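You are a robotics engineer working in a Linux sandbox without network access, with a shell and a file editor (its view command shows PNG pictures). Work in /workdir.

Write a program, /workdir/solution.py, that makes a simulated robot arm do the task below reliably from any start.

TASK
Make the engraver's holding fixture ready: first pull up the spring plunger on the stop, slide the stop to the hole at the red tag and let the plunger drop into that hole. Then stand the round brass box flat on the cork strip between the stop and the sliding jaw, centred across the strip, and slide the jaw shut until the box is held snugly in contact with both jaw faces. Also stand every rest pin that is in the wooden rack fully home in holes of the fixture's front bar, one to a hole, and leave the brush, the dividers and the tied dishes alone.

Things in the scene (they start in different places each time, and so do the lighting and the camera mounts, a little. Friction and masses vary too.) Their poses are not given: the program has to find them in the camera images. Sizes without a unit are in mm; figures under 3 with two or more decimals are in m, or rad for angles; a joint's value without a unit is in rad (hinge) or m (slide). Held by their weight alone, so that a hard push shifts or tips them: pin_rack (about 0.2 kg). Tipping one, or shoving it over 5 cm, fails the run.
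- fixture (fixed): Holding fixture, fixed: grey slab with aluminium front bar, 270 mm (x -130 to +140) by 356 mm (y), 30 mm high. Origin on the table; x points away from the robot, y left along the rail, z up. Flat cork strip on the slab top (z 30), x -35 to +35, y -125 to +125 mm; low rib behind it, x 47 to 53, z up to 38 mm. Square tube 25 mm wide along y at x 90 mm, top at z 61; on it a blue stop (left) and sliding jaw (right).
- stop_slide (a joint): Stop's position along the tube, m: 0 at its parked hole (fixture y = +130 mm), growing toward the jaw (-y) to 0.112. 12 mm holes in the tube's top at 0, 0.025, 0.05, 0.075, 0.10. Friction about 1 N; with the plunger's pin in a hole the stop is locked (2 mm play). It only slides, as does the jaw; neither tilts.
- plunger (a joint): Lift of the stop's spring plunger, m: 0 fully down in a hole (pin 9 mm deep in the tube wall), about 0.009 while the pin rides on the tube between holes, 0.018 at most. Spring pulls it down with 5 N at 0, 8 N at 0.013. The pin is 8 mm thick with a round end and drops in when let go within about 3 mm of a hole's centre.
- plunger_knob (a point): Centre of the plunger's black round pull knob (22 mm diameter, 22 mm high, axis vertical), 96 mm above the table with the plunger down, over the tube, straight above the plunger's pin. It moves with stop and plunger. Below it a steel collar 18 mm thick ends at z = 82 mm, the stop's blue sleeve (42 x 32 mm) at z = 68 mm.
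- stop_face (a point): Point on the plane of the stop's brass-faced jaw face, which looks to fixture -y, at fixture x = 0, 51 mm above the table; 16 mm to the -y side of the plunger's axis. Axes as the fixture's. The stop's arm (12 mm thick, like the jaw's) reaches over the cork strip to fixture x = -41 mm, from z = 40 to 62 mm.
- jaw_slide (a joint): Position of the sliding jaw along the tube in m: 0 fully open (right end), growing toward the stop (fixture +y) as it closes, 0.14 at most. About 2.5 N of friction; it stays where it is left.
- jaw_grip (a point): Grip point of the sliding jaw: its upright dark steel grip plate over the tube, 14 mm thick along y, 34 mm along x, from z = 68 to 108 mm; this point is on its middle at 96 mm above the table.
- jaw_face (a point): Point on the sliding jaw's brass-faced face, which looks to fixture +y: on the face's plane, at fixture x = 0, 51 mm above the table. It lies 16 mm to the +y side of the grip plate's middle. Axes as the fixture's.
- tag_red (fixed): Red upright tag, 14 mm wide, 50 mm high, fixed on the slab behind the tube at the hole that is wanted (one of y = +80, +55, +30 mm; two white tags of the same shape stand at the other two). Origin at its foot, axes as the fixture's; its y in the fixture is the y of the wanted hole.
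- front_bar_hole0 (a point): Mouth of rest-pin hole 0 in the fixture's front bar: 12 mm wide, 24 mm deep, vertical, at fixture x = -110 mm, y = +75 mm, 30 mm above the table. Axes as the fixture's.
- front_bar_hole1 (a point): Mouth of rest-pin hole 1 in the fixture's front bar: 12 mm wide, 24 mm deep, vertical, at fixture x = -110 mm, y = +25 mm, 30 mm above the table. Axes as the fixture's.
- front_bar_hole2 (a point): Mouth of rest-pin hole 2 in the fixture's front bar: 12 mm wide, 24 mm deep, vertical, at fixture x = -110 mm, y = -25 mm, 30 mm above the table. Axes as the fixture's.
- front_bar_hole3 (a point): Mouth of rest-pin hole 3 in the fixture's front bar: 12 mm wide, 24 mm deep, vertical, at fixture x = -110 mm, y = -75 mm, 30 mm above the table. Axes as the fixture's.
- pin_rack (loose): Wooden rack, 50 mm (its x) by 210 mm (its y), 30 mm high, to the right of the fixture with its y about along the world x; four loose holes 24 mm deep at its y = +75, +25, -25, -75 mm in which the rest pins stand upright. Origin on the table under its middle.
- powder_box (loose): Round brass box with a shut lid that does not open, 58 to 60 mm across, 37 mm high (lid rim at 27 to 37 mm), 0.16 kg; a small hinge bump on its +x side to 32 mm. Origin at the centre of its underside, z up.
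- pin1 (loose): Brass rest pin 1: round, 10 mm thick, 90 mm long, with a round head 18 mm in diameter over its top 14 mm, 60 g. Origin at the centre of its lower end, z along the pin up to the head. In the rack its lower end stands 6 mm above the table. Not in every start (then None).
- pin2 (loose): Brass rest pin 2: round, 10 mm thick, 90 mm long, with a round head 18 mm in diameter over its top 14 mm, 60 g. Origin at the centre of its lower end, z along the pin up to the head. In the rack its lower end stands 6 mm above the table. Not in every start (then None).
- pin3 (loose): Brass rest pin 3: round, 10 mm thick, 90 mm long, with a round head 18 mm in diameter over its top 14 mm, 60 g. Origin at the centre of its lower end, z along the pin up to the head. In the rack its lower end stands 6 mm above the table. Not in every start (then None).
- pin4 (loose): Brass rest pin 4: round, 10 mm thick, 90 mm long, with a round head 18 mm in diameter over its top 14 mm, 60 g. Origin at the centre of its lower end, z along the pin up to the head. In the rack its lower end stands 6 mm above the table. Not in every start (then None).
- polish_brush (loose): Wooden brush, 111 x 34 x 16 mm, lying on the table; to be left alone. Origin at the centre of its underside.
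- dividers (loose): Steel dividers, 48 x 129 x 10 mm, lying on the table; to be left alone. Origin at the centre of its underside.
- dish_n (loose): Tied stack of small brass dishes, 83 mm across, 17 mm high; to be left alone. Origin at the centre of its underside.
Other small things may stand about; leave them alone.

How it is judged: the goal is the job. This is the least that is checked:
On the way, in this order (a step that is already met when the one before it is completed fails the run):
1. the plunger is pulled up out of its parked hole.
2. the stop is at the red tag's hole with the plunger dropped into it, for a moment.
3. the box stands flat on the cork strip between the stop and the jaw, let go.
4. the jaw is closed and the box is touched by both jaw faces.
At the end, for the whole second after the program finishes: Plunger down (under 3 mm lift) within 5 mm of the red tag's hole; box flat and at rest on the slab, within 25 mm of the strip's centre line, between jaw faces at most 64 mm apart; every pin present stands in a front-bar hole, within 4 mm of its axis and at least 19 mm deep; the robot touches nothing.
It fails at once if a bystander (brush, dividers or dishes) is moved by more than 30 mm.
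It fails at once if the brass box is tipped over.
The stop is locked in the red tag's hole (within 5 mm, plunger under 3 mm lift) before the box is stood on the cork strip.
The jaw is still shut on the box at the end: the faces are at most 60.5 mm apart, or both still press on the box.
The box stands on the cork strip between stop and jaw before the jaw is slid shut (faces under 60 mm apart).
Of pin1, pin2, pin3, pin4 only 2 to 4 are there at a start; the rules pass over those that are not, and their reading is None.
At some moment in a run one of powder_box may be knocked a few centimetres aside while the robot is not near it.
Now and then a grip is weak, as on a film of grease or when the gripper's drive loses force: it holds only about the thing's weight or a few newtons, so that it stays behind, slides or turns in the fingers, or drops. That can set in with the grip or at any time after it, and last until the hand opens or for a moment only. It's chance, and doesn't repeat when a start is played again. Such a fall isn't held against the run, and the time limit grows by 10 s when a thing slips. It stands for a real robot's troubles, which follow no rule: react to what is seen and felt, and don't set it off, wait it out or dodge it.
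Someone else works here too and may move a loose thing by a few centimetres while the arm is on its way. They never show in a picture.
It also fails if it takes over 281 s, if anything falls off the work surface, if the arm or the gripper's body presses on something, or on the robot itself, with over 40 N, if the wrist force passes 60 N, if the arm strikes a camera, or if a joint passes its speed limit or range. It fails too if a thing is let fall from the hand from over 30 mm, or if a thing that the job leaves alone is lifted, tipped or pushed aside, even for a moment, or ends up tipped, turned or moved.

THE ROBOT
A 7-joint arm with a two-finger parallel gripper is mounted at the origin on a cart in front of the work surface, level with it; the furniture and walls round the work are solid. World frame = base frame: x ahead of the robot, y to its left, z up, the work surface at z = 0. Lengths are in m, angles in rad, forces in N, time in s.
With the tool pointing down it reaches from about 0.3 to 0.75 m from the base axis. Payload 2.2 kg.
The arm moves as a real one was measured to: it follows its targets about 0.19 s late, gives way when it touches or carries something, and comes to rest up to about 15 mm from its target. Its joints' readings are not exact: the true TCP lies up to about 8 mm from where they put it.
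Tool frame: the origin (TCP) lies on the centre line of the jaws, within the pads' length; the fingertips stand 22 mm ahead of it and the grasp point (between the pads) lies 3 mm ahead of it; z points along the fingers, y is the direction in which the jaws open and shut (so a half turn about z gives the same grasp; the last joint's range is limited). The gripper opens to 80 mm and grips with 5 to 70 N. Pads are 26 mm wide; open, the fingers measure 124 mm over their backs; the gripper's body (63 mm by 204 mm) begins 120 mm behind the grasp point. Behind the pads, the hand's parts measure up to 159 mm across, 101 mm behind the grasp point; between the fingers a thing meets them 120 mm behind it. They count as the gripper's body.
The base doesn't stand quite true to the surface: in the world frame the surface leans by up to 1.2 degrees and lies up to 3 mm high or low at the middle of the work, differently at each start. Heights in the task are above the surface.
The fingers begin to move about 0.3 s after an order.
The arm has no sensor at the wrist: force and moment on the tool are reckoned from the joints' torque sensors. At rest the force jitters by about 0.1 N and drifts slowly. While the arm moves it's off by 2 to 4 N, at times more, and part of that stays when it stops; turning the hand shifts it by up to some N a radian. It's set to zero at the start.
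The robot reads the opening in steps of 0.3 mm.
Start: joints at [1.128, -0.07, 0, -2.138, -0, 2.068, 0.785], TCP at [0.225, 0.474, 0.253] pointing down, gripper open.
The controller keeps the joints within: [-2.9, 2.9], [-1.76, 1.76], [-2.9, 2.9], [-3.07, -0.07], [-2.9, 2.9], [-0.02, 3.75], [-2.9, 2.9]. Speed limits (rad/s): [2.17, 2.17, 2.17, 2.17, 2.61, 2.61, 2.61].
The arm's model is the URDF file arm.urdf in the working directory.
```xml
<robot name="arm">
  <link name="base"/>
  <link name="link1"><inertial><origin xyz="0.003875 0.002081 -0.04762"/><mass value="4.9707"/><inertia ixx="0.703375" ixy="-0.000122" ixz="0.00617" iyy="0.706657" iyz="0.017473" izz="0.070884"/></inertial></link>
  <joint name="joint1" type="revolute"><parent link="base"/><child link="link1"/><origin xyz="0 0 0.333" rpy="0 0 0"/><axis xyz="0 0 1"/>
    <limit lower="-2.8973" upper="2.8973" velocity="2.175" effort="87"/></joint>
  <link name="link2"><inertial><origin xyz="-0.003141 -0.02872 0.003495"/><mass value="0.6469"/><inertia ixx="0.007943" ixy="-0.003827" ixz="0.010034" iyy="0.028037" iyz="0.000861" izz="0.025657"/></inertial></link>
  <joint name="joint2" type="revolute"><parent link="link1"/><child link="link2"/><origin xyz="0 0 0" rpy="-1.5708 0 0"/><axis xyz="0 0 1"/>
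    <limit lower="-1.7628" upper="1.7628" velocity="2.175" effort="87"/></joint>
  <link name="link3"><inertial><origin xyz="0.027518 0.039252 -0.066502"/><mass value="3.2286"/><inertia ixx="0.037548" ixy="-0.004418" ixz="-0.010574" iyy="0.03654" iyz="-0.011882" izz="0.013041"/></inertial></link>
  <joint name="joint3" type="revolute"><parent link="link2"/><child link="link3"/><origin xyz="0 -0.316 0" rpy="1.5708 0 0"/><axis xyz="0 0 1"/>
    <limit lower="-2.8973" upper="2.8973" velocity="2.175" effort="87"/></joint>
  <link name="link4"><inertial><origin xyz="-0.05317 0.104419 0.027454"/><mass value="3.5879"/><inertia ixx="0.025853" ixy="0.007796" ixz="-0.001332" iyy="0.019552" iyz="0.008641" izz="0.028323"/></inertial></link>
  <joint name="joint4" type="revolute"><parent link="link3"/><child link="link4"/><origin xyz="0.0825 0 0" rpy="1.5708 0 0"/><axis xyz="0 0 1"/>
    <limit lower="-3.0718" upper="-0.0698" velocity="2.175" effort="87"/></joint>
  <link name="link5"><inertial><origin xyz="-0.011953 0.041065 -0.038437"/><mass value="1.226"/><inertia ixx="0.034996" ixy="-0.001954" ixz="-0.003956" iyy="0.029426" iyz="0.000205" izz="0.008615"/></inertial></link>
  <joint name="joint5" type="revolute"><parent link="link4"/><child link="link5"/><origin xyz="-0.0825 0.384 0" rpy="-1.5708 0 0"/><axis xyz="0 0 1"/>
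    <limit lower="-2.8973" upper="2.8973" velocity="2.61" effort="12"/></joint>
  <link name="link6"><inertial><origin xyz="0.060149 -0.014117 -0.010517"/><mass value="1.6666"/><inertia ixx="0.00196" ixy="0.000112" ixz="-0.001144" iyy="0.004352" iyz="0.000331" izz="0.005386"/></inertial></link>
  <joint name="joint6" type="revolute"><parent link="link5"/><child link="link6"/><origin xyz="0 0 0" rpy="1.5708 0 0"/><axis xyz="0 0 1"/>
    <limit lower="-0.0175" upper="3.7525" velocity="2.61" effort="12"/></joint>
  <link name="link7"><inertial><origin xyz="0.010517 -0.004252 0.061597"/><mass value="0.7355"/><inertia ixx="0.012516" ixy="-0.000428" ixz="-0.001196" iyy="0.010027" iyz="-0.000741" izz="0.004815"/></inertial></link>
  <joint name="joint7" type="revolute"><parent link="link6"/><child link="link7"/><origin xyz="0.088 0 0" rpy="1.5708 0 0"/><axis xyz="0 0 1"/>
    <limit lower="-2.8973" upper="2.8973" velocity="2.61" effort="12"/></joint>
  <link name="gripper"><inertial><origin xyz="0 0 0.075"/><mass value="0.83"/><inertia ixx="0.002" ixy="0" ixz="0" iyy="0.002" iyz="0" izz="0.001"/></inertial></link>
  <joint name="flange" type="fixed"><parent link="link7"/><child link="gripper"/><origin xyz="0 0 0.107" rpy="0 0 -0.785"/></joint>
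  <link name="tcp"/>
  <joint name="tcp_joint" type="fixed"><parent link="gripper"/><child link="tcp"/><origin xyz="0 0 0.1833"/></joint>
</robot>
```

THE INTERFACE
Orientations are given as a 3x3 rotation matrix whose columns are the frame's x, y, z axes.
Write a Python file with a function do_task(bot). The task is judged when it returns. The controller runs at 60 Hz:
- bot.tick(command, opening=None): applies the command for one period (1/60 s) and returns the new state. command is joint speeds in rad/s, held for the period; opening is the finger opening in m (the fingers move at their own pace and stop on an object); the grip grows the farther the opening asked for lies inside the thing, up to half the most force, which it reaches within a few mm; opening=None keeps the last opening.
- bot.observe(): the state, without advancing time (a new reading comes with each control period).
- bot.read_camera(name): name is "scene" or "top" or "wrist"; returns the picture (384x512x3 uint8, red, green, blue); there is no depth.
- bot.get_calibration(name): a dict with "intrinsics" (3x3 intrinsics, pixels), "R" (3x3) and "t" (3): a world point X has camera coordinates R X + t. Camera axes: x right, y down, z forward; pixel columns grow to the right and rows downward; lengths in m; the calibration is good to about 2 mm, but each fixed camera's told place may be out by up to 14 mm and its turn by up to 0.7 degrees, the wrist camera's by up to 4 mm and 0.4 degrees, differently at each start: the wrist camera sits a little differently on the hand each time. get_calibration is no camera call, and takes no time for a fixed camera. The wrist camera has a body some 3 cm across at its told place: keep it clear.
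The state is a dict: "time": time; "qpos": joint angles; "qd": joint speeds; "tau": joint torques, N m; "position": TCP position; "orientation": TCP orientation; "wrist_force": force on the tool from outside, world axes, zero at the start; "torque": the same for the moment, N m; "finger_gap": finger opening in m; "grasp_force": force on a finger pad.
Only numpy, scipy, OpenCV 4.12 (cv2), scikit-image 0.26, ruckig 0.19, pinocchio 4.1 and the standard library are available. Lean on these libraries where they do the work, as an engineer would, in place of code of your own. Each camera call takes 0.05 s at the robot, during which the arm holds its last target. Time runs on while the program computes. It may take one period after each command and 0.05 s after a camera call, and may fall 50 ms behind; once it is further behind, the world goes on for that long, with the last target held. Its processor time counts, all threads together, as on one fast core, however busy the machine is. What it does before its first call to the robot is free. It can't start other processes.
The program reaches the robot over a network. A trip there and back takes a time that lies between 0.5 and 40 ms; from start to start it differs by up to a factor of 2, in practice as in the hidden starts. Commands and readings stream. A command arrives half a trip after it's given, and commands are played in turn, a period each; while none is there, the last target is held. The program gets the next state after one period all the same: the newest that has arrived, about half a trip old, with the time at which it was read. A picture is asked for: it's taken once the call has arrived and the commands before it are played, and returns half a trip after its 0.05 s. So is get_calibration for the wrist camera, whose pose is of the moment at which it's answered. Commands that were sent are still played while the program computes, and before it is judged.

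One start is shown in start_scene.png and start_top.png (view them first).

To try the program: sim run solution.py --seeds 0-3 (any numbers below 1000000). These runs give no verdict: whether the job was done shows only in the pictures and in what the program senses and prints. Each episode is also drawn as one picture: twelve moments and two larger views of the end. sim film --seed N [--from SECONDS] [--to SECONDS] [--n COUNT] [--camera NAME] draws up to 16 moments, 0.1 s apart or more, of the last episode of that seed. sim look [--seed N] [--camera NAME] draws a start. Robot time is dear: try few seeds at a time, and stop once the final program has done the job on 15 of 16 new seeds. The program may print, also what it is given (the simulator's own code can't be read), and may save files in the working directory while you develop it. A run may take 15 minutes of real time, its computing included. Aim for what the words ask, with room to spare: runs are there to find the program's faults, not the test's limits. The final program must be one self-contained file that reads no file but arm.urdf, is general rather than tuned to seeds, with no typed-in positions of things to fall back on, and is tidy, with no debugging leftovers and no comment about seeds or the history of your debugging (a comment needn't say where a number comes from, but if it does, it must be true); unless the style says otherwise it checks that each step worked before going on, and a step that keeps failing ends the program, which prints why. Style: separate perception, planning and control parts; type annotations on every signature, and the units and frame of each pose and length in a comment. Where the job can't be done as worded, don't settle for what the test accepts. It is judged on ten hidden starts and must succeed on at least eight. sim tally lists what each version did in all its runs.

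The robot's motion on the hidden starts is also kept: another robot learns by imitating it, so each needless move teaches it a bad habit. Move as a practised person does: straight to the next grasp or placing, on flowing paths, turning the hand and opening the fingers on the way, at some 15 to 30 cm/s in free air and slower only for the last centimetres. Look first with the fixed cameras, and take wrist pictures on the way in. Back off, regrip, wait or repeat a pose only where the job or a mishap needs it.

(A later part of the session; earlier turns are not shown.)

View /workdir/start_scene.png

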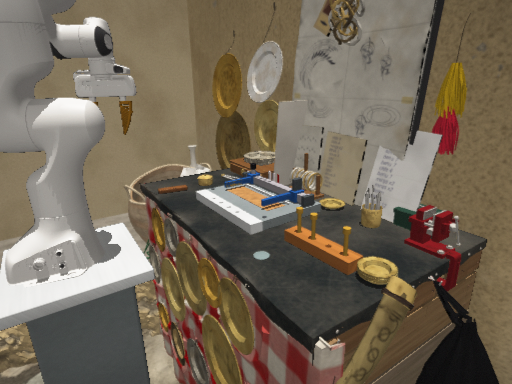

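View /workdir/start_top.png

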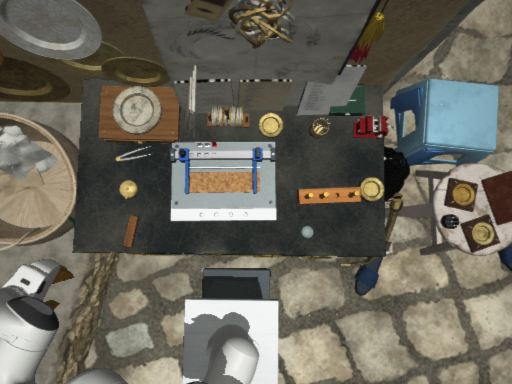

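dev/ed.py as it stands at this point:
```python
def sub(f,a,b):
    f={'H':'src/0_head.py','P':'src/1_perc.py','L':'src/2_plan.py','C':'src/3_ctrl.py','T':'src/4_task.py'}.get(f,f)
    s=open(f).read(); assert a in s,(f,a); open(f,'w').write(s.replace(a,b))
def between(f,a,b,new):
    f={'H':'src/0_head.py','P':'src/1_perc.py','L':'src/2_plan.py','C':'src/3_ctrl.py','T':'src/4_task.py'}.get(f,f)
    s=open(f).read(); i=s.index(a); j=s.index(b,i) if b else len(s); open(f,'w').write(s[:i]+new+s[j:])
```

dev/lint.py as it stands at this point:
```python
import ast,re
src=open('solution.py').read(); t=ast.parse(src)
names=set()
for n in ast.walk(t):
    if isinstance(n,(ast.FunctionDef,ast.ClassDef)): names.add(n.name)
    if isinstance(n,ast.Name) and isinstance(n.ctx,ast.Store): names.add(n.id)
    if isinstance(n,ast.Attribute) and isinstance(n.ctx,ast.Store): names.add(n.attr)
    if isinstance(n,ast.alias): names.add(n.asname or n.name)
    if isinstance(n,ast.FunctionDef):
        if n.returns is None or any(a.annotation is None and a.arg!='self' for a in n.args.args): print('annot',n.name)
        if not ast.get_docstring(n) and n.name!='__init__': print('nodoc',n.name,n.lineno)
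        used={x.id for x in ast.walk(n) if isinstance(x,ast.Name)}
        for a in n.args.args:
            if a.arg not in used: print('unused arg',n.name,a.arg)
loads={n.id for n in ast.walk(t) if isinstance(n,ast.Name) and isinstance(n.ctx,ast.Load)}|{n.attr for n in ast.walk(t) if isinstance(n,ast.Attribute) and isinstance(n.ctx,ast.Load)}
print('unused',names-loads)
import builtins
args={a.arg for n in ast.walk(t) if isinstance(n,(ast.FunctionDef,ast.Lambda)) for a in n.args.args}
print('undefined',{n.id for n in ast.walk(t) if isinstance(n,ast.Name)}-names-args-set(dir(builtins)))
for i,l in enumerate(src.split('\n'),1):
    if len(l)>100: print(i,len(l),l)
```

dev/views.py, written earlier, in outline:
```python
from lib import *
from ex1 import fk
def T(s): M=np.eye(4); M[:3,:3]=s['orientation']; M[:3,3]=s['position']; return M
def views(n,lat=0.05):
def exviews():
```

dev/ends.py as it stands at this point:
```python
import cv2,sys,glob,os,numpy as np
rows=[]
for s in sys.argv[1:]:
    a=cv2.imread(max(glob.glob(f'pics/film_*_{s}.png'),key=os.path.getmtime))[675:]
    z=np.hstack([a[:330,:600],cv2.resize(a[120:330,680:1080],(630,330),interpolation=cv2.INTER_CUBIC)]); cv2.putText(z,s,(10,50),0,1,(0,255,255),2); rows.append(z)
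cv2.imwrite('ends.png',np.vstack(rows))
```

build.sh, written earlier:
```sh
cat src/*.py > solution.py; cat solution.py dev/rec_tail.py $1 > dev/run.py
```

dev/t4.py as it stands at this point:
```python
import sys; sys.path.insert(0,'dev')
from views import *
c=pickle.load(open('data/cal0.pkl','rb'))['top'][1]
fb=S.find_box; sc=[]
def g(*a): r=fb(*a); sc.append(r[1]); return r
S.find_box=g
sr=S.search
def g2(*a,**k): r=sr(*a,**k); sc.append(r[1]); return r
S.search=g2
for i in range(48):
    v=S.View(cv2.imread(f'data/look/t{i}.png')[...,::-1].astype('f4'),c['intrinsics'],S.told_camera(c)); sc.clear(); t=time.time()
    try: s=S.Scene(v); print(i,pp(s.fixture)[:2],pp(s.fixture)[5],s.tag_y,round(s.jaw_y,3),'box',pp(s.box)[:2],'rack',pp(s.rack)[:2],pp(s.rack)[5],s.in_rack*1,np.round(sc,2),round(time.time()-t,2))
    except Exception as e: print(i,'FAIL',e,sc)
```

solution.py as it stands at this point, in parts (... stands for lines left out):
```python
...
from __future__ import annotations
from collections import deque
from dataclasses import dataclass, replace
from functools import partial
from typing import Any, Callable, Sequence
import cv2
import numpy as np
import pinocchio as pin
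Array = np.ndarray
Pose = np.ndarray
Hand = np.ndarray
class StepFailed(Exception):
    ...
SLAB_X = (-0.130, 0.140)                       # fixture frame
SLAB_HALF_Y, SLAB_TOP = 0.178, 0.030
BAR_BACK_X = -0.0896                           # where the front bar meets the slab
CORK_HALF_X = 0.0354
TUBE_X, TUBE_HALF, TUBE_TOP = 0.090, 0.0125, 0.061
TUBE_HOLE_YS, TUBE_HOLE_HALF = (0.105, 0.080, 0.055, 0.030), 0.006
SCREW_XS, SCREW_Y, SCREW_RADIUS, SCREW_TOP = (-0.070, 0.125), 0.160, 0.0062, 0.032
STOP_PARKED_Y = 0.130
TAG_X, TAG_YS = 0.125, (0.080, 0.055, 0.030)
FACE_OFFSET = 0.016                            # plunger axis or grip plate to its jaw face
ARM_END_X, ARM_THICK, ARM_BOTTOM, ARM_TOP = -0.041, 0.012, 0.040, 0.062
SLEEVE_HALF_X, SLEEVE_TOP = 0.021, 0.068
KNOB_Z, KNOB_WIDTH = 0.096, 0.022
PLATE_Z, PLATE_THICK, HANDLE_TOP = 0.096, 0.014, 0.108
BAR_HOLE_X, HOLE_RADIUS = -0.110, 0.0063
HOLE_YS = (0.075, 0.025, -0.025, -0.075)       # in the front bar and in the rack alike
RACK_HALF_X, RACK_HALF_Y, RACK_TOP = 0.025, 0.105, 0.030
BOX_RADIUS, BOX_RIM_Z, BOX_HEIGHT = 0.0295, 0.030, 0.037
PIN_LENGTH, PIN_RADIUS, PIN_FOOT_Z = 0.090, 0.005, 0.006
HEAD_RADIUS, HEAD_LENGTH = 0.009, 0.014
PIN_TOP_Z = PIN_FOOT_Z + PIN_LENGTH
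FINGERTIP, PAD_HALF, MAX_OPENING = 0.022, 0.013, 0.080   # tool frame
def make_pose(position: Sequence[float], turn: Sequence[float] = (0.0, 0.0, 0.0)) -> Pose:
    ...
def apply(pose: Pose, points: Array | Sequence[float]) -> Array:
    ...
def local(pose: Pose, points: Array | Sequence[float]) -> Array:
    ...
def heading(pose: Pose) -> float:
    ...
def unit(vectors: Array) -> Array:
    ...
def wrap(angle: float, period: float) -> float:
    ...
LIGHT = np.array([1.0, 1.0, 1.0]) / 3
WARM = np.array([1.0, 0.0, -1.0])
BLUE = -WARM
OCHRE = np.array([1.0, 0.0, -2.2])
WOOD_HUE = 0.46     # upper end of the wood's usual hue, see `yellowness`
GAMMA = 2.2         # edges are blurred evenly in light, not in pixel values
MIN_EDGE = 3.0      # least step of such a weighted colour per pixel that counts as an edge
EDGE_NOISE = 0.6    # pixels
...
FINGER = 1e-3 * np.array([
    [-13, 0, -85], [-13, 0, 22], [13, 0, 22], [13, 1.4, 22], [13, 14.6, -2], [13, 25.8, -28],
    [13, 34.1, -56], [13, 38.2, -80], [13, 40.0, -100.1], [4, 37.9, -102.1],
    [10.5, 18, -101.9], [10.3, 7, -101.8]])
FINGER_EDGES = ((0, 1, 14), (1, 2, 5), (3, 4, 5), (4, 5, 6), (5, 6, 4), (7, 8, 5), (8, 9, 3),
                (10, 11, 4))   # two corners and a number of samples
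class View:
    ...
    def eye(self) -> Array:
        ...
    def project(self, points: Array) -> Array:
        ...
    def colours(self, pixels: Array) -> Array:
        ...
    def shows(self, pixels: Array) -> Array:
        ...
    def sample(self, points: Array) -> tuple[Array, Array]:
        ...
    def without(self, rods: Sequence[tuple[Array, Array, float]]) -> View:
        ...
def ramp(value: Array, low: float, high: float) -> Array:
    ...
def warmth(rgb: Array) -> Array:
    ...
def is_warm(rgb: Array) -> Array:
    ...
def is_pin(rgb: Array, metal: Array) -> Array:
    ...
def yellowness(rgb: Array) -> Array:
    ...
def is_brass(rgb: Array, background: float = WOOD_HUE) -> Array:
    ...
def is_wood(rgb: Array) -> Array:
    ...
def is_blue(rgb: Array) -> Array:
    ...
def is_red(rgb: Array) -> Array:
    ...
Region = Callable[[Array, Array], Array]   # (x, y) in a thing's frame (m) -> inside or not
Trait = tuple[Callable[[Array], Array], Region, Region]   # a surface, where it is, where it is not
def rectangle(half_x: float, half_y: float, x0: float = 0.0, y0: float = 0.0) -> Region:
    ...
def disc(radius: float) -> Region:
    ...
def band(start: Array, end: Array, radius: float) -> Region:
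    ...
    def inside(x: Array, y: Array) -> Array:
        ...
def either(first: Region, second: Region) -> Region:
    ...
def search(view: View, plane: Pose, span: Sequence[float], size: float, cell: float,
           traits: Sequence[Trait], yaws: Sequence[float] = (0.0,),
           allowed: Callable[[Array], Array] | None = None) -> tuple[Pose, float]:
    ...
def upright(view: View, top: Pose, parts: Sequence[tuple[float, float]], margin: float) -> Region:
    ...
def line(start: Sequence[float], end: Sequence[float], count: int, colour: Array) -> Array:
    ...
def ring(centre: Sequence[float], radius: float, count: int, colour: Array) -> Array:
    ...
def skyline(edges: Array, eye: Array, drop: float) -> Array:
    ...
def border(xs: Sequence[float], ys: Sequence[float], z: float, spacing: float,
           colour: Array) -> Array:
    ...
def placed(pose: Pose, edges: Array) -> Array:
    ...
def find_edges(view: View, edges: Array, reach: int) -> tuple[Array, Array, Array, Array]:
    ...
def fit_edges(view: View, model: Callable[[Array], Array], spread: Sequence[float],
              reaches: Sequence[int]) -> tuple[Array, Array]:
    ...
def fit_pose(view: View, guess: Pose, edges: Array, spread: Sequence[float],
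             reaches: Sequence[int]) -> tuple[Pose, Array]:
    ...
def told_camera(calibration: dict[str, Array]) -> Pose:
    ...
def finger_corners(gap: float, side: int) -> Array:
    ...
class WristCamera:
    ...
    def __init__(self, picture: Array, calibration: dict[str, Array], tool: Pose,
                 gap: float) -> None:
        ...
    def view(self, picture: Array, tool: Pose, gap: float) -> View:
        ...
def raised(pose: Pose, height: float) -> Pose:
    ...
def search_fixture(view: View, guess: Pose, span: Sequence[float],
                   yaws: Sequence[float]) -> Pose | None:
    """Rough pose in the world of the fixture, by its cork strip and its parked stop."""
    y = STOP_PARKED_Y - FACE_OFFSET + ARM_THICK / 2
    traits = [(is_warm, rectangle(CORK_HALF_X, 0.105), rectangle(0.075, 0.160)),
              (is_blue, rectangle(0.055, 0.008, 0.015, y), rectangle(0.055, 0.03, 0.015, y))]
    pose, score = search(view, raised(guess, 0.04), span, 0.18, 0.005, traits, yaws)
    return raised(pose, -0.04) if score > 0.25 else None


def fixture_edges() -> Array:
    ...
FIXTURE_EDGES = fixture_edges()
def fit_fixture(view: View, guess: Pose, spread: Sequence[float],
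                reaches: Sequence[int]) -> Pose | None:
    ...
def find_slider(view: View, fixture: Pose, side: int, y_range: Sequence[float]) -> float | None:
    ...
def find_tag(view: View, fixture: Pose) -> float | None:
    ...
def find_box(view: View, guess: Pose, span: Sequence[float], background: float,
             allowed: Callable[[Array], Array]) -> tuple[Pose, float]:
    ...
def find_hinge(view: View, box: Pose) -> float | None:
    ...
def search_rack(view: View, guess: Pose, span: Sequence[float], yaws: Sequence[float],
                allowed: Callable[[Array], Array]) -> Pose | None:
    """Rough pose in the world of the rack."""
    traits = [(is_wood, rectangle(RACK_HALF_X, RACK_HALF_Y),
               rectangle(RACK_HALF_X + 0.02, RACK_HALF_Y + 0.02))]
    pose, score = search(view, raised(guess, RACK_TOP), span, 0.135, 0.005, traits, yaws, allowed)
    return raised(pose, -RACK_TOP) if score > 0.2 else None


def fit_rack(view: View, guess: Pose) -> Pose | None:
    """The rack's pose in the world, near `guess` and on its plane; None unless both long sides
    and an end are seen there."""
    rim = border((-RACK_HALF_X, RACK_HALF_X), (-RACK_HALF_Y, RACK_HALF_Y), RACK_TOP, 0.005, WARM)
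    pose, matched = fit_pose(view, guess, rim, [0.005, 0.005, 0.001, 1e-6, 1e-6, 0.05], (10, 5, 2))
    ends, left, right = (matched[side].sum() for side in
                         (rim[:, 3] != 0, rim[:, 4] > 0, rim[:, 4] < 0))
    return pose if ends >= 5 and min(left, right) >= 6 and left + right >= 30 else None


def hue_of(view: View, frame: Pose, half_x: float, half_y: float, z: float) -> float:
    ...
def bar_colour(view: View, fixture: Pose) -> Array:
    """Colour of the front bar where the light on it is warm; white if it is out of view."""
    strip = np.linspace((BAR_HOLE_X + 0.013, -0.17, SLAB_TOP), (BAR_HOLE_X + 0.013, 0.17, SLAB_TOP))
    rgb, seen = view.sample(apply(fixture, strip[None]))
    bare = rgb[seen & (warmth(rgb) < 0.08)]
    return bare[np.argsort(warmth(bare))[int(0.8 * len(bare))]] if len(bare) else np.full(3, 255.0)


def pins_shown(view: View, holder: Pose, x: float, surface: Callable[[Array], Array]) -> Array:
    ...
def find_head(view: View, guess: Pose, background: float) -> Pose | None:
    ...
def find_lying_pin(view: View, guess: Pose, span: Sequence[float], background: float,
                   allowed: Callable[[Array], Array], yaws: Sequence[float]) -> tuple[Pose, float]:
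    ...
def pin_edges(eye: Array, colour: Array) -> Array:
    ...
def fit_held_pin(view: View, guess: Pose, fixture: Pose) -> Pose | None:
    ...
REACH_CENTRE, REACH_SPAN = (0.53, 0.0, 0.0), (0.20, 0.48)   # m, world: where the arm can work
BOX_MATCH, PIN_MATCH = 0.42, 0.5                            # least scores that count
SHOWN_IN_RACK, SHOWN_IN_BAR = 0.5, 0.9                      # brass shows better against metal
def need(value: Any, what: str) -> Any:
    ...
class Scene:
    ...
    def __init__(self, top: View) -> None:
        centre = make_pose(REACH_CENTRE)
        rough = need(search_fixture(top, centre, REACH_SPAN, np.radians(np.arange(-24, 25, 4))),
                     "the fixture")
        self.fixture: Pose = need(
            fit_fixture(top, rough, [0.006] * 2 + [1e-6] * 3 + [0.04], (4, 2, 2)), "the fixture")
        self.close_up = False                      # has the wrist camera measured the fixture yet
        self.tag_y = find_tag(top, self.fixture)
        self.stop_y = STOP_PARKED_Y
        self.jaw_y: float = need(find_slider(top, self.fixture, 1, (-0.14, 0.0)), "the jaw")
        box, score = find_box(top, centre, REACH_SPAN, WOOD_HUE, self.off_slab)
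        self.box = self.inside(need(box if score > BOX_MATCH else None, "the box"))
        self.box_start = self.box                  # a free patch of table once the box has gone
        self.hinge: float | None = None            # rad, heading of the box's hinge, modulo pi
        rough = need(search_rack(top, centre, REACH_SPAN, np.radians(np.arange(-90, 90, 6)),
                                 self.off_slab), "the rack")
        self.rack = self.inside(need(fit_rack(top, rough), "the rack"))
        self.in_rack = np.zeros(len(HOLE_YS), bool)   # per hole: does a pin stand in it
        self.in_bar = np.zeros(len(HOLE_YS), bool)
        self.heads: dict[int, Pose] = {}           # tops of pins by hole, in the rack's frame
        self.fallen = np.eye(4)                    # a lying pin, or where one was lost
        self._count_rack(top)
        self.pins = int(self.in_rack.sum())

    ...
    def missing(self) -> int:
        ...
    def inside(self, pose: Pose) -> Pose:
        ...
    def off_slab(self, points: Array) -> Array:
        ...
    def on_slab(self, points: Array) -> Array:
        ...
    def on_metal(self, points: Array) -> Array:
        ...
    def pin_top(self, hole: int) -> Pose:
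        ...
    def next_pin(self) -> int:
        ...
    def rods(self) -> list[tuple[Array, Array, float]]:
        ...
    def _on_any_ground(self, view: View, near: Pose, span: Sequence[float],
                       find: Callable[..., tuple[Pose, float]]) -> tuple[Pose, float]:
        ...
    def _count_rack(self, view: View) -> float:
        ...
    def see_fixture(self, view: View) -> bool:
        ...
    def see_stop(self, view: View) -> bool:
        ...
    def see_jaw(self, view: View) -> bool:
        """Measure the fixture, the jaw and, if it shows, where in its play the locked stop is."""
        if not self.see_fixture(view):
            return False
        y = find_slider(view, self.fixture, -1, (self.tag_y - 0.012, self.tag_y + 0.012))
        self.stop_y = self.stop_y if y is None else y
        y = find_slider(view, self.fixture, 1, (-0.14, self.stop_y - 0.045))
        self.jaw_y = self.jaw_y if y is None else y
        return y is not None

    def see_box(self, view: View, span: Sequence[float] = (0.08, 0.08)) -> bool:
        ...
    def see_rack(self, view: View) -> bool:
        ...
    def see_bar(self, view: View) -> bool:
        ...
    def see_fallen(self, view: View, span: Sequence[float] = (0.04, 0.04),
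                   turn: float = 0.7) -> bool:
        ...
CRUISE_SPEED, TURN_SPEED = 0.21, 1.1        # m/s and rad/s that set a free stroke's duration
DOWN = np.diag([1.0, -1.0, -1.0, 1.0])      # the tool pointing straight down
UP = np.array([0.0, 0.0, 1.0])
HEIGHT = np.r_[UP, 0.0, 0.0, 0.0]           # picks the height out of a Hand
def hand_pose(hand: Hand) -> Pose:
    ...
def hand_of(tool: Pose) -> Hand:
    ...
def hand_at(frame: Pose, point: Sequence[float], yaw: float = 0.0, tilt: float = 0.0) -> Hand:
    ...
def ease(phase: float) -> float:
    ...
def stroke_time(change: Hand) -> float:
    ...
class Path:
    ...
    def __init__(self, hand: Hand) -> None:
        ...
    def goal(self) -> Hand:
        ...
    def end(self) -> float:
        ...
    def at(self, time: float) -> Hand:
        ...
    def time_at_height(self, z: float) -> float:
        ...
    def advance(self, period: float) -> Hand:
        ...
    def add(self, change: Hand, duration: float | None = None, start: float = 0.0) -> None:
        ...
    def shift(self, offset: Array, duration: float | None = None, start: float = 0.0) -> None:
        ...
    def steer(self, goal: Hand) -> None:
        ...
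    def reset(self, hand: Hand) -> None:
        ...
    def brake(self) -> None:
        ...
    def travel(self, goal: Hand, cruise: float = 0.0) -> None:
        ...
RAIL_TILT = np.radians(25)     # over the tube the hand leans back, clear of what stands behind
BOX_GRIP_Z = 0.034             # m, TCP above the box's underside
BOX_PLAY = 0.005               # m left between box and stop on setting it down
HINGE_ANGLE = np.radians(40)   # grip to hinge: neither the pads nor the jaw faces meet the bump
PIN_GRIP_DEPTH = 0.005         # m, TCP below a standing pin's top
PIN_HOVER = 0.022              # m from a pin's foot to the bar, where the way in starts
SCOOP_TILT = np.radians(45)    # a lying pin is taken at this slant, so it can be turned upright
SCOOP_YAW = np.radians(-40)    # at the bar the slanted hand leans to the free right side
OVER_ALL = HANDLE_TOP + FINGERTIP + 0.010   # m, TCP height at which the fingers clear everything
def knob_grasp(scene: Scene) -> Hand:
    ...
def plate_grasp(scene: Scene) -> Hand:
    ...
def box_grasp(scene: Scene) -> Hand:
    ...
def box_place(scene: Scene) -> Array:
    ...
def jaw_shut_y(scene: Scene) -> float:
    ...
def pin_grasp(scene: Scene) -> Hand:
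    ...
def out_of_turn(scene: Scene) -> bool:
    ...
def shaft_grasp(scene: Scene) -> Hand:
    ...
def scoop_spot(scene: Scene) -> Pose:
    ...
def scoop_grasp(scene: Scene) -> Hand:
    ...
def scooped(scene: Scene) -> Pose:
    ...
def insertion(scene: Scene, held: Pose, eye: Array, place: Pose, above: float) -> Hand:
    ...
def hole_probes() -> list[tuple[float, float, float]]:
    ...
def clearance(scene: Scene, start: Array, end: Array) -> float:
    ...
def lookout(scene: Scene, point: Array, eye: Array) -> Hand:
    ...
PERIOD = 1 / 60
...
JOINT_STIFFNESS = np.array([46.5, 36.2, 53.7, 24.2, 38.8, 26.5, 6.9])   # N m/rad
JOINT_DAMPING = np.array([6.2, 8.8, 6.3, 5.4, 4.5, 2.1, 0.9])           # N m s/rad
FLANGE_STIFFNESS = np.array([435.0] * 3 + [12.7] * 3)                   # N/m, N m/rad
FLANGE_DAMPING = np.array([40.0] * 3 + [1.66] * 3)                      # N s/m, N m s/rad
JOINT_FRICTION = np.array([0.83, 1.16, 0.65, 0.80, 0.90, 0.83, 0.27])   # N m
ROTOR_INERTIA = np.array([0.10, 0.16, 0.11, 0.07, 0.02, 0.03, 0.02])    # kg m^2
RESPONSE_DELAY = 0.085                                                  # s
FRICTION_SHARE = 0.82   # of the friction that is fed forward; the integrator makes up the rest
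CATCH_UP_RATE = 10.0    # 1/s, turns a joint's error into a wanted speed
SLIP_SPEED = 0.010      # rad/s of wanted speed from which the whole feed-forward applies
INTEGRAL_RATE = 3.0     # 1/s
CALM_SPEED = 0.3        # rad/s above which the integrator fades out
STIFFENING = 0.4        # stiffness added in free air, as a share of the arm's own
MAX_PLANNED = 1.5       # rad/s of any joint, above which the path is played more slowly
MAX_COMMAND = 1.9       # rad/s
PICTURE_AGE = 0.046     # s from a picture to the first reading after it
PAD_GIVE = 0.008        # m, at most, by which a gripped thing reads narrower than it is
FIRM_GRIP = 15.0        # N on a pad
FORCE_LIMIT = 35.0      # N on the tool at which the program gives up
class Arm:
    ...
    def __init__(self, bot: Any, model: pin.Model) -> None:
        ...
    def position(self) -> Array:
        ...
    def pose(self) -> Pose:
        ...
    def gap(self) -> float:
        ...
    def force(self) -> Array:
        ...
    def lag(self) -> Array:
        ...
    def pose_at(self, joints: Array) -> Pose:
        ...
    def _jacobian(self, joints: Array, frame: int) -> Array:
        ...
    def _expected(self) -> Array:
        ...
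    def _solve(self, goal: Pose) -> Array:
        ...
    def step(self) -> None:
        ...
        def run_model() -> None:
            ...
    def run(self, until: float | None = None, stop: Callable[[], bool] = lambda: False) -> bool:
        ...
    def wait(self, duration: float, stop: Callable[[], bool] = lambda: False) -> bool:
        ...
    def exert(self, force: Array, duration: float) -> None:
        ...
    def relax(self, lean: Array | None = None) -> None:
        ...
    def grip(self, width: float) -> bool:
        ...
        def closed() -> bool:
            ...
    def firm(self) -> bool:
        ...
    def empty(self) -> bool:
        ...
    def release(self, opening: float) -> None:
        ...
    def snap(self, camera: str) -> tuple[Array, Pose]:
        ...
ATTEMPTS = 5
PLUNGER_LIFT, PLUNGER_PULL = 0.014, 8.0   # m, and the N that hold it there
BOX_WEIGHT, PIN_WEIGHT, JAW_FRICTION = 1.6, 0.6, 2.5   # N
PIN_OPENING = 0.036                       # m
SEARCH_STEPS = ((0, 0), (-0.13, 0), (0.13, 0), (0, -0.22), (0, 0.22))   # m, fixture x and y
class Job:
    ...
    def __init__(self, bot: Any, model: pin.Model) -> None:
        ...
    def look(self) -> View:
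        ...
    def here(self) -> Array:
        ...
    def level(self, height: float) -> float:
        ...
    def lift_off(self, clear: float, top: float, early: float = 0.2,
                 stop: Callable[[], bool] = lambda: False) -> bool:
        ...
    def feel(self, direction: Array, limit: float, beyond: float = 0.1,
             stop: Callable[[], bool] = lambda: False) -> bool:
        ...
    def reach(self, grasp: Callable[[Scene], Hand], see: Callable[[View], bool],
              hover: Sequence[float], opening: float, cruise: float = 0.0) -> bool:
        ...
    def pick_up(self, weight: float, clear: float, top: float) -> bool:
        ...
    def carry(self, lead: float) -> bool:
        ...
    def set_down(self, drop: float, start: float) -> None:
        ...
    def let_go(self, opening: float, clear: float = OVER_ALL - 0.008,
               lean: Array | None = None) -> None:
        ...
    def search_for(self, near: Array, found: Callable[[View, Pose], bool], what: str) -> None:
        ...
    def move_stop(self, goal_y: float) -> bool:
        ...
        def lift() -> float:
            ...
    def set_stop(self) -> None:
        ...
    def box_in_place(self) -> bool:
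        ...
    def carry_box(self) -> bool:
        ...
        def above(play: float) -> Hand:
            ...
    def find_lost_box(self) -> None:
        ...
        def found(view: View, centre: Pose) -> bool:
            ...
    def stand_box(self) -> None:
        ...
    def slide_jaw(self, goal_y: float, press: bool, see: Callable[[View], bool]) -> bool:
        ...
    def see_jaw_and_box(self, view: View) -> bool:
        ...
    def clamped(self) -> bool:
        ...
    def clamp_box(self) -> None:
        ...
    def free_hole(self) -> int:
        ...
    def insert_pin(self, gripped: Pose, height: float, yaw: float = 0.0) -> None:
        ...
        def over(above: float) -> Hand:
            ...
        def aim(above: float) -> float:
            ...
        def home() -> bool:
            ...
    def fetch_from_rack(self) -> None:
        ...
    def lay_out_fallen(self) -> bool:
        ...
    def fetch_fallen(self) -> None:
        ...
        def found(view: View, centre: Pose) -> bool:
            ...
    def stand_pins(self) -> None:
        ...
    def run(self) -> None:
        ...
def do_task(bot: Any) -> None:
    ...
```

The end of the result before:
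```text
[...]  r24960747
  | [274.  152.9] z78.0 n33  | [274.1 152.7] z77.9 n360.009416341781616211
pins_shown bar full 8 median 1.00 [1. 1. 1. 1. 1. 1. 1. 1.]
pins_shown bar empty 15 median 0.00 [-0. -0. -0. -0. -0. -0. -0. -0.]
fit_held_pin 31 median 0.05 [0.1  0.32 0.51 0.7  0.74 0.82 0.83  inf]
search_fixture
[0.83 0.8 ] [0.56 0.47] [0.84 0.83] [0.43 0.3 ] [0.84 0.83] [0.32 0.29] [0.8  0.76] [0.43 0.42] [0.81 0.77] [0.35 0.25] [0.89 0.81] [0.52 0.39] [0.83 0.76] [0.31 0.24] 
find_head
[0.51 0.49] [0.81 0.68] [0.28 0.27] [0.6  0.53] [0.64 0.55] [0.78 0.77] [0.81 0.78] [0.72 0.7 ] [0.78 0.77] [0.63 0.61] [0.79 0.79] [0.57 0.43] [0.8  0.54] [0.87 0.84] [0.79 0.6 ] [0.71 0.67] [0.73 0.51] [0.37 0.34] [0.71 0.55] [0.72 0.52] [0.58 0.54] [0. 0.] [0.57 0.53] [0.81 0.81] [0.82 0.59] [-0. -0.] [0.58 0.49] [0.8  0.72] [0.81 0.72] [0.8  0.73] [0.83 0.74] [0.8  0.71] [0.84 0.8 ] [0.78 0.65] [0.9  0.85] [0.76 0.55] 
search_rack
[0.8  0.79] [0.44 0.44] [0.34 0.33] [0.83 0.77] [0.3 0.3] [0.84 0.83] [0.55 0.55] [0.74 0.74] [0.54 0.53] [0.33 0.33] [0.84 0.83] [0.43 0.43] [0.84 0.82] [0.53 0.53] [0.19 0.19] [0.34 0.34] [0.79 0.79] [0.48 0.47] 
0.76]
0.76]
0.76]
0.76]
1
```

```bash
cd /workdir && PYTHONPATH=dev:$PYTHONPATH python - <<'E'
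from ed import *
sub('P','warmth(rgb) < 0.08','warmth(rgb) < 0.05')
sub('P','-0.04) if score > 0.25','-0.04) if score > 0.12')
E
sh dev/build.sh; python dev/t13.py 0.35 | grep "held\|search_fixture \|bar"; python dev/t4.py | grep -B1 -A1 FAIL; python dev/lint.py
```

```text
search_fixture top 7 median 0.00 [0. 0. 0. 0. 0. 0. 5.]
search_fixture 7 median 0.00 [0. 0. 0. 0. 5. 5. 5.]
pins_shown bar full 8 median 1.00 [1. 1. 1. 1. 1. 1. 1. 1.]
pins_shown bar empty 15 median 0.00 [-0. -0. -0. -0. -0. -0. -0. -0.]
fit_held_pin 31 median 0.05 [0.1  0.32 0.51 0.7  0.74 0.82 0.83  inf]
24 [525.7, -1.7] -1.23 0.08 -0.128 box [-14.8, 331.4] rack [-39.3, -337.8] 3.73 [1 1 1 1] [0.81 0.83 0.87 0.87 0.76] 0.09
25 FAIL the rack was not found in the pictures [0.8191572427749634, 0.8209426403045654, 0.8827850818634033, 0.8827850818634033, 0.7835873961448669]
26 [511.7, 3.4] 2.27 0.03 -0.114 box [20.0, 344.1] rack [-56.8, -307.2] 4.02 [1 1 0 0] [0.79 0.9  0.93 0.93 0.86] 0.09
nodoc inside 234
nodoc closed 1251
unused {'annotations', 'do_task', '_', '__init__'}
undefined {'failure'}
```

```bash
cd /workdir && cat > dev/t14.py <<'E'
import sys; sys.path.insert(0,'dev')
from views import *
c=pickle.load(open('data/cal0.pkl','rb'))['top'][1]
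fr=S.fit_rack; info=[]
def f(v,g):
    r=fr(v,g); m=CALLS[-1][2]; rim=S.border((-.025,.025),(-.105,.105),.03,.005,S.WARM)
    info[:]=[pp(g)[:2],pp(g)[5],None if r is None else (np.round(S.local(r,g[:3,3])[:2]*1e3),pp(r)[5]),[int(m[s].sum()) for s in (rim[:,3]>0,rim[:,3]<0,rim[:,4]>0,rim[:,4]<0)]]; return r
S.fit_rack=f
for i in map(int,sys.argv[1:]):
    v=S.View(cv2.imread(f'data/look/t{i}.png')[...,::-1].astype('f4'),c['intrinsics'],S.told_camera(c))
    try: S.Scene(v)
    except S.StepFailed as e: print('FAIL',e); cv2.imwrite('v0.png',draw(v,CALLS[-1:],6)[950:1350,1700:2400])
    print(i,*info)
E
python dev/t14.py $(seq 0 47)
```

View /workdir/v0.png

```text
0 [465.0, -330.0] -6.0 (array([-1.,  3.]), -3.9) [10, 10, 42, 42]
1 [535.0, -305.0] -6.0 (array([-0.,  2.]), -5.8) [9, 10, 42, 42]
2 [485.0, -340.0] -6.0 (array([-3.,  1.]), -5.95) [0, 10, 38, 42]
3 [480.0, -320.0] 6.0 (array([-1., -0.]), 2.63) [10, 9, 42, 42]
4 [455.0, -305.0] 6.0 (array([-1.,  1.]), 7.66) [10, 10, 42, 42]
5 [505.0, -305.0] -6.0 (array([-3.,  0.]), -5.6) [4, 6, 42, 42]
6 [510.0, -300.0] -12.0 (array([-2.,  1.]), -9.85) [7, 8, 42, 42]
7 [485.0, -290.0] -6.0 (array([-3.,  1.]), -5.77) [10, 10, 42, 42]
8 [495.0, -300.0] 0.0 (array([-2.,  4.]), -1.82) [7, 10, 42, 42]
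9 [465.0, -355.0] -6.0 (array([-3.,  1.]), -5.84) [10, 10, 42, 42]
10 [485.0, -290.0] 6.0 (array([0., 0.]), 8.44) [0, 7, 42, 42]
11 [490.0, -315.0] -6.0 (array([-2.,  4.]), -2.93) [10, 10, 42, 39]
12 [465.0, -300.0] -6.0 (array([-1.,  1.]), -4.0) [0, 10, 42, 42]
13 [520.0, -330.0] -6.0 (array([-2., -2.]), -5.57) [9, 10, 42, 42]
14 [465.0, -315.0] -6.0 (array([-0., -0.]), -4.45) [10, 10, 42, 42]
15 [480.0, -320.0] 6.0 (array([-0.,  3.]), 7.27) [10, 10, 42, 42]
16 [480.0, -310.0] 0.0 (array([-2.,  4.]), 0.01) [10, 0, 42, 42]
17 [500.0, -315.0] 6.0 (array([2., 2.]), 5.21) [7, 10, 42, 42]
18 [490.0, -325.0] -6.0 (array([1., 3.]), -6.71) [0, 10, 42, 42]
19 [510.0, -310.0] 6.0 (array([ 1., -1.]), 5.13) [0, 10, 42, 42]
20 [490.0, -290.0] 6.0 (array([-1.,  2.]), 7.85) [10, 0, 34, 42]
21 [460.0, -300.0] -12.0 (array([-3.,  0.]), -9.19) [10, 3, 42, 42]
22 [490.0, -310.0] -6.0 (array([2., 1.]), -4.83) [10, 0, 42, 42]
23 [500.0, -285.0] 0.0 (array([-1.,  2.]), -0.04) [0, 10, 42, 42]
24 [480.0, -340.0] 6.0 (array([ 1., -1.]), 2.5) [10, 10, 42, 42]
FAIL the rack was not found in the pictures
25 [470.0, -300.0] -6.0 None [2, 2, 42, 42]
26 [465.0, -305.0] 6.0 (array([-2.,  1.]), 6.29) [9, 10, 42, 42]
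27 [515.0, -290.0] 6.0 (array([-1., -2.]), 3.93) [6, 0, 42, 42]
28 [470.0, -300.0] 6.0 (array([-1., -0.]), 5.74) [10, 10, 42, 42]
29 [475.0, -315.0] -6.0 (array([ 0., -1.]), -5.11) [6, 10, 42, 42]
30 [520.0, -315.0] 0.0 (array([-1.,  4.]), -0.79) [0, 10, 42, 42]
31 [490.0, -300.0] -6.0 (array([-1.,  2.]), -9.21) [4, 1, 42, 42]
32 [455.0, -310.0] -6.0 (array([-0., -0.]), -5.33) [9, 10, 42, 42]
33 [450.0, -345.0] -6.0 (array([0., 1.]), -5.8) [10, 10, 42, 42]
34 [485.0, -325.0] 6.0 (array([-3., -1.]), 2.45) [10, 10, 42, 42]
35 [455.0, -310.0] 6.0 (array([ 1., -2.]), 6.4) [9, 10, 42, 42]
36 [490.0, -325.0] -6.0 (array([-0.,  2.]), -8.78) [10, 10, 42, 42]
37 [445.0, -310.0] 0.0 (array([-3.,  2.]), -0.66) [4, 10, 42, 42]
38 [445.0, -320.0] -6.0 (array([-1.,  1.]), -3.21) [10, 10, 42, 42]
39 [480.0, -325.0] -6.0 (array([-2.,  2.]), -4.32) [10, 10, 42, 42]
40 [460.0, -330.0] 6.0 (array([-2.,  2.]), 2.34) [10, 10, 42, 42]
41 [450.0, -320.0] -12.0 (array([-2.,  2.]), -9.88) [8, 10, 42, 42]
42 [455.0, -300.0] 6.0 (array([1., 3.]), 5.06) [8, 10, 42, 42]
43 [500.0, -315.0] 6.0 (array([-1., -0.]), 5.61) [2, 10, 42, 42]
44 [480.0, -320.0] 6.0 (array([-2.,  4.]), 5.81) [5, 10, 42, 40]
45 [485.0, -315.0] -6.0 (array([-3., -2.]), -3.9) [3, 10, 42, 37]
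46 [490.0, -330.0] 6.0 (array([ 1., -0.]), 5.19) [9, 10, 42, 42]
47 [515.0, -320.0] 0.0 (array([-0.,  6.]), -1.22) [10, 10, 42, 42]
```

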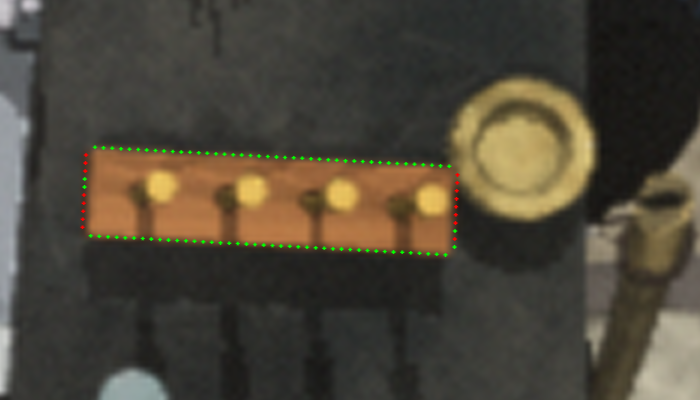

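```bash
cd /workdir && PYTHONPATH=dev:$PYTHONPATH python - <<'E'
from ed import *
sub('P','''def fit_rack(view: View, guess: Pose) -> Pose | None:
    """The rack's pose in the world, near `guess` and on its plane; None unless both long sides
    and an end are seen there."""''','''def fit_rack(view: View, guess: Pose, need_end: bool = True) -> Pose | None:
    """The rack's pose in the world, near `guess` and on its plane; None unless both long sides
    and, if needed, an end are seen there."""''')
sub('P','''    return pose if ends >= 5 and min(left, right) >= 6 and left + right >= 30 else None''','''    seen = (ends >= 5 or not need_end) and min(left, right) >= 6 and left + right >= 30
    return pose if seen else None''')
sub('P','need(fit_rack(top, rough), "the rack")','need(fit_rack(top, rough, need_end=False), "the rack")')
E
sh dev/build.sh; for i in $(seq 300 399); do f=$(sim look --seed $i --camera top | grep -o "/[^ ]*png"); cp $f data/look/t$i.png; done
sed -i 's/for i in range(48)/for i in [*range(48),*range(300,400)]/' dev/t4.py
cat > dev/t15.py <<'E'
import sys,glob; sys.path.insert(0,'dev')
from views import *
d=pickle.load(open('data/cal0.pkl','rb')); c=d['top'][1]; sc=[]; sh=[]; sr=S.search; ps=S.pins_shown
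def g2(*a,**k): r=sr(*a,**k); sc.append(r[1]); return r
def g3(*a): r=ps(*a); sh.extend(r); return r
S.search=g2; S.pins_shown=g3; A=[]; J=[]
for f in glob.glob('data/look/t*.png'):
    v=S.View(cv2.imread(f)[...,::-1].astype('f4'),c['intrinsics'],S.told_camera(c)); sc.clear()
    try: s=S.Scene(v); A.append(list(sc)); J.append([s.pins,s.tag_y or 0,s.jaw_y,*s.box[:2,3],*s.rack[:2,3],S.heading(s.rack)])
    except S.StepFailed as e: print(f,e,sc)
np.set_printoptions(precision=3,suppress=True); sh=np.array(sh)
print(len(A),np.min(A,0),'\n',np.min(J,0),np.max(J,0),np.sort(sh[(sh>.05)&(sh<.9)]))
n=[]
for f in glob.glob('data/look/w*.png'):
    try: S.WristCamera(cv2.imread(f)[...,::-1].copy(),d['wrist'][1],T(d['s']),d['s']['finger_gap']); n.append(int(CALLS[-1][2].sum()))
    except S.StepFailed as e: print(f,e)
print(sorted(n))
E
python dev/t15.py
```

```text
148 [0.752 0.748 0.783 0.724] 
 [ 2.     0.03  -0.14  -0.089  0.278 -0.103 -0.384 -0.25 ] [ 4.     0.08  -0.106  0.051  0.404  0.043 -0.288  0.248] []
[64, 64, 65, 65, 66, 66, 66, 66, 66, 67, 67, 67, 67, 67, 67, 67, 67, 68, 68, 68, 68, 68, 68, 69, 69, 69, 69, 69, 69, 69, 69, 69, 69, 69, 69, 69, 69, 69, 69, 70, 70, 70, 70, 70, 70, 70, 70, 70, 70, 70, 71, 71, 71, 71, 71, 71, 71, 71, 71, 72, 72, 72, 72, 72, 72, 72, 72, 72, 72, 73, 73, 73, 73, 73, 75, 75, 76, 76, 76, 76, 76, 76, 77, 78, 79]
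```

```bash
cd /workdir && sed -i 's/(-0.14, 0.0)), "the jaw"/(-0.16, 0.0)), "the jaw"/; s/1, (-0.14, self.stop_y/1, (-0.16, self.stop_y/' src/1_perc.py && sh dev/build.sh && python dev/t15.py | head -2 && md5sum solution.py && sim run solution.py --seeds 110-113 && python dev/ends.py 110 111 112 113
```

View /workdir/ends.png

```text
148 [0.752 0.748 0.783 0.724] 
 [ 2.     0.03  -0.14  -0.089  0.278 -0.103 -0.384 -0.25 ] [ 4.     0.08  -0.106  0.051  0.404  0.043 -0.288  0.248] []
5afa9e45325bb71276d44cc4900cda18  solution.py
seed 110: ran (50.12 s, 0.07 s of it while the program computed)
  peaks (forces smoothed over 0.04 s; joint_speed as a share of its limit): {'wrist_N': 10.29, 'joint_speed': 0.61}; upsets: ['powder_box knocked at 41.4 s']
  printed:
    done: stop locked, box clamped, 4 pins in the front bar
seed 111: ran (47.17 s, 0.05 s of it while the program computed)
  peaks (forces smoothed over 0.04 s; joint_speed as a share of its limit): {'wrist_N': 10.18, 'joint_speed': 0.42}; upsets: ['powder_box knocked at 24.4 s']
  printed:
    the grip gave way on lifting
    the box is not on the cork yet
    done: stop locked, box clamped, 3 pins in the front bar
seed 112: ran (34.61 s, 0.06 s of it while the program computed)
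  peaks (forces smoothed over 0.04 s; joint_speed as a share of its limit): {'wrist_N': 14.33, 'joint_speed': 0.53}
  printed:
    done: stop locked, box clamped, 2 pins in the front bar
seed 113: ran (37.76 s, 0.06 s of it while the program computed)
  peaks (forces smoothed over 0.04 s; joint_speed as a share of its limit): {'wrist_N': 10.94, 'joint_speed': 0.4}
  printed:
    the grip gave way on lifting
    done: stop locked, box clamped, 2 pins in the front bar
seed 110 drawn, picture: /workdir/pics/film_31_110.png
seed 111 drawn, picture: /workdir/pics/film_31_111.png
seed 112 drawn, picture: /workdir/pics/film_31_112.png
seed 113 drawn, picture: /workdir/pics/film_31_113.png
4 run
```

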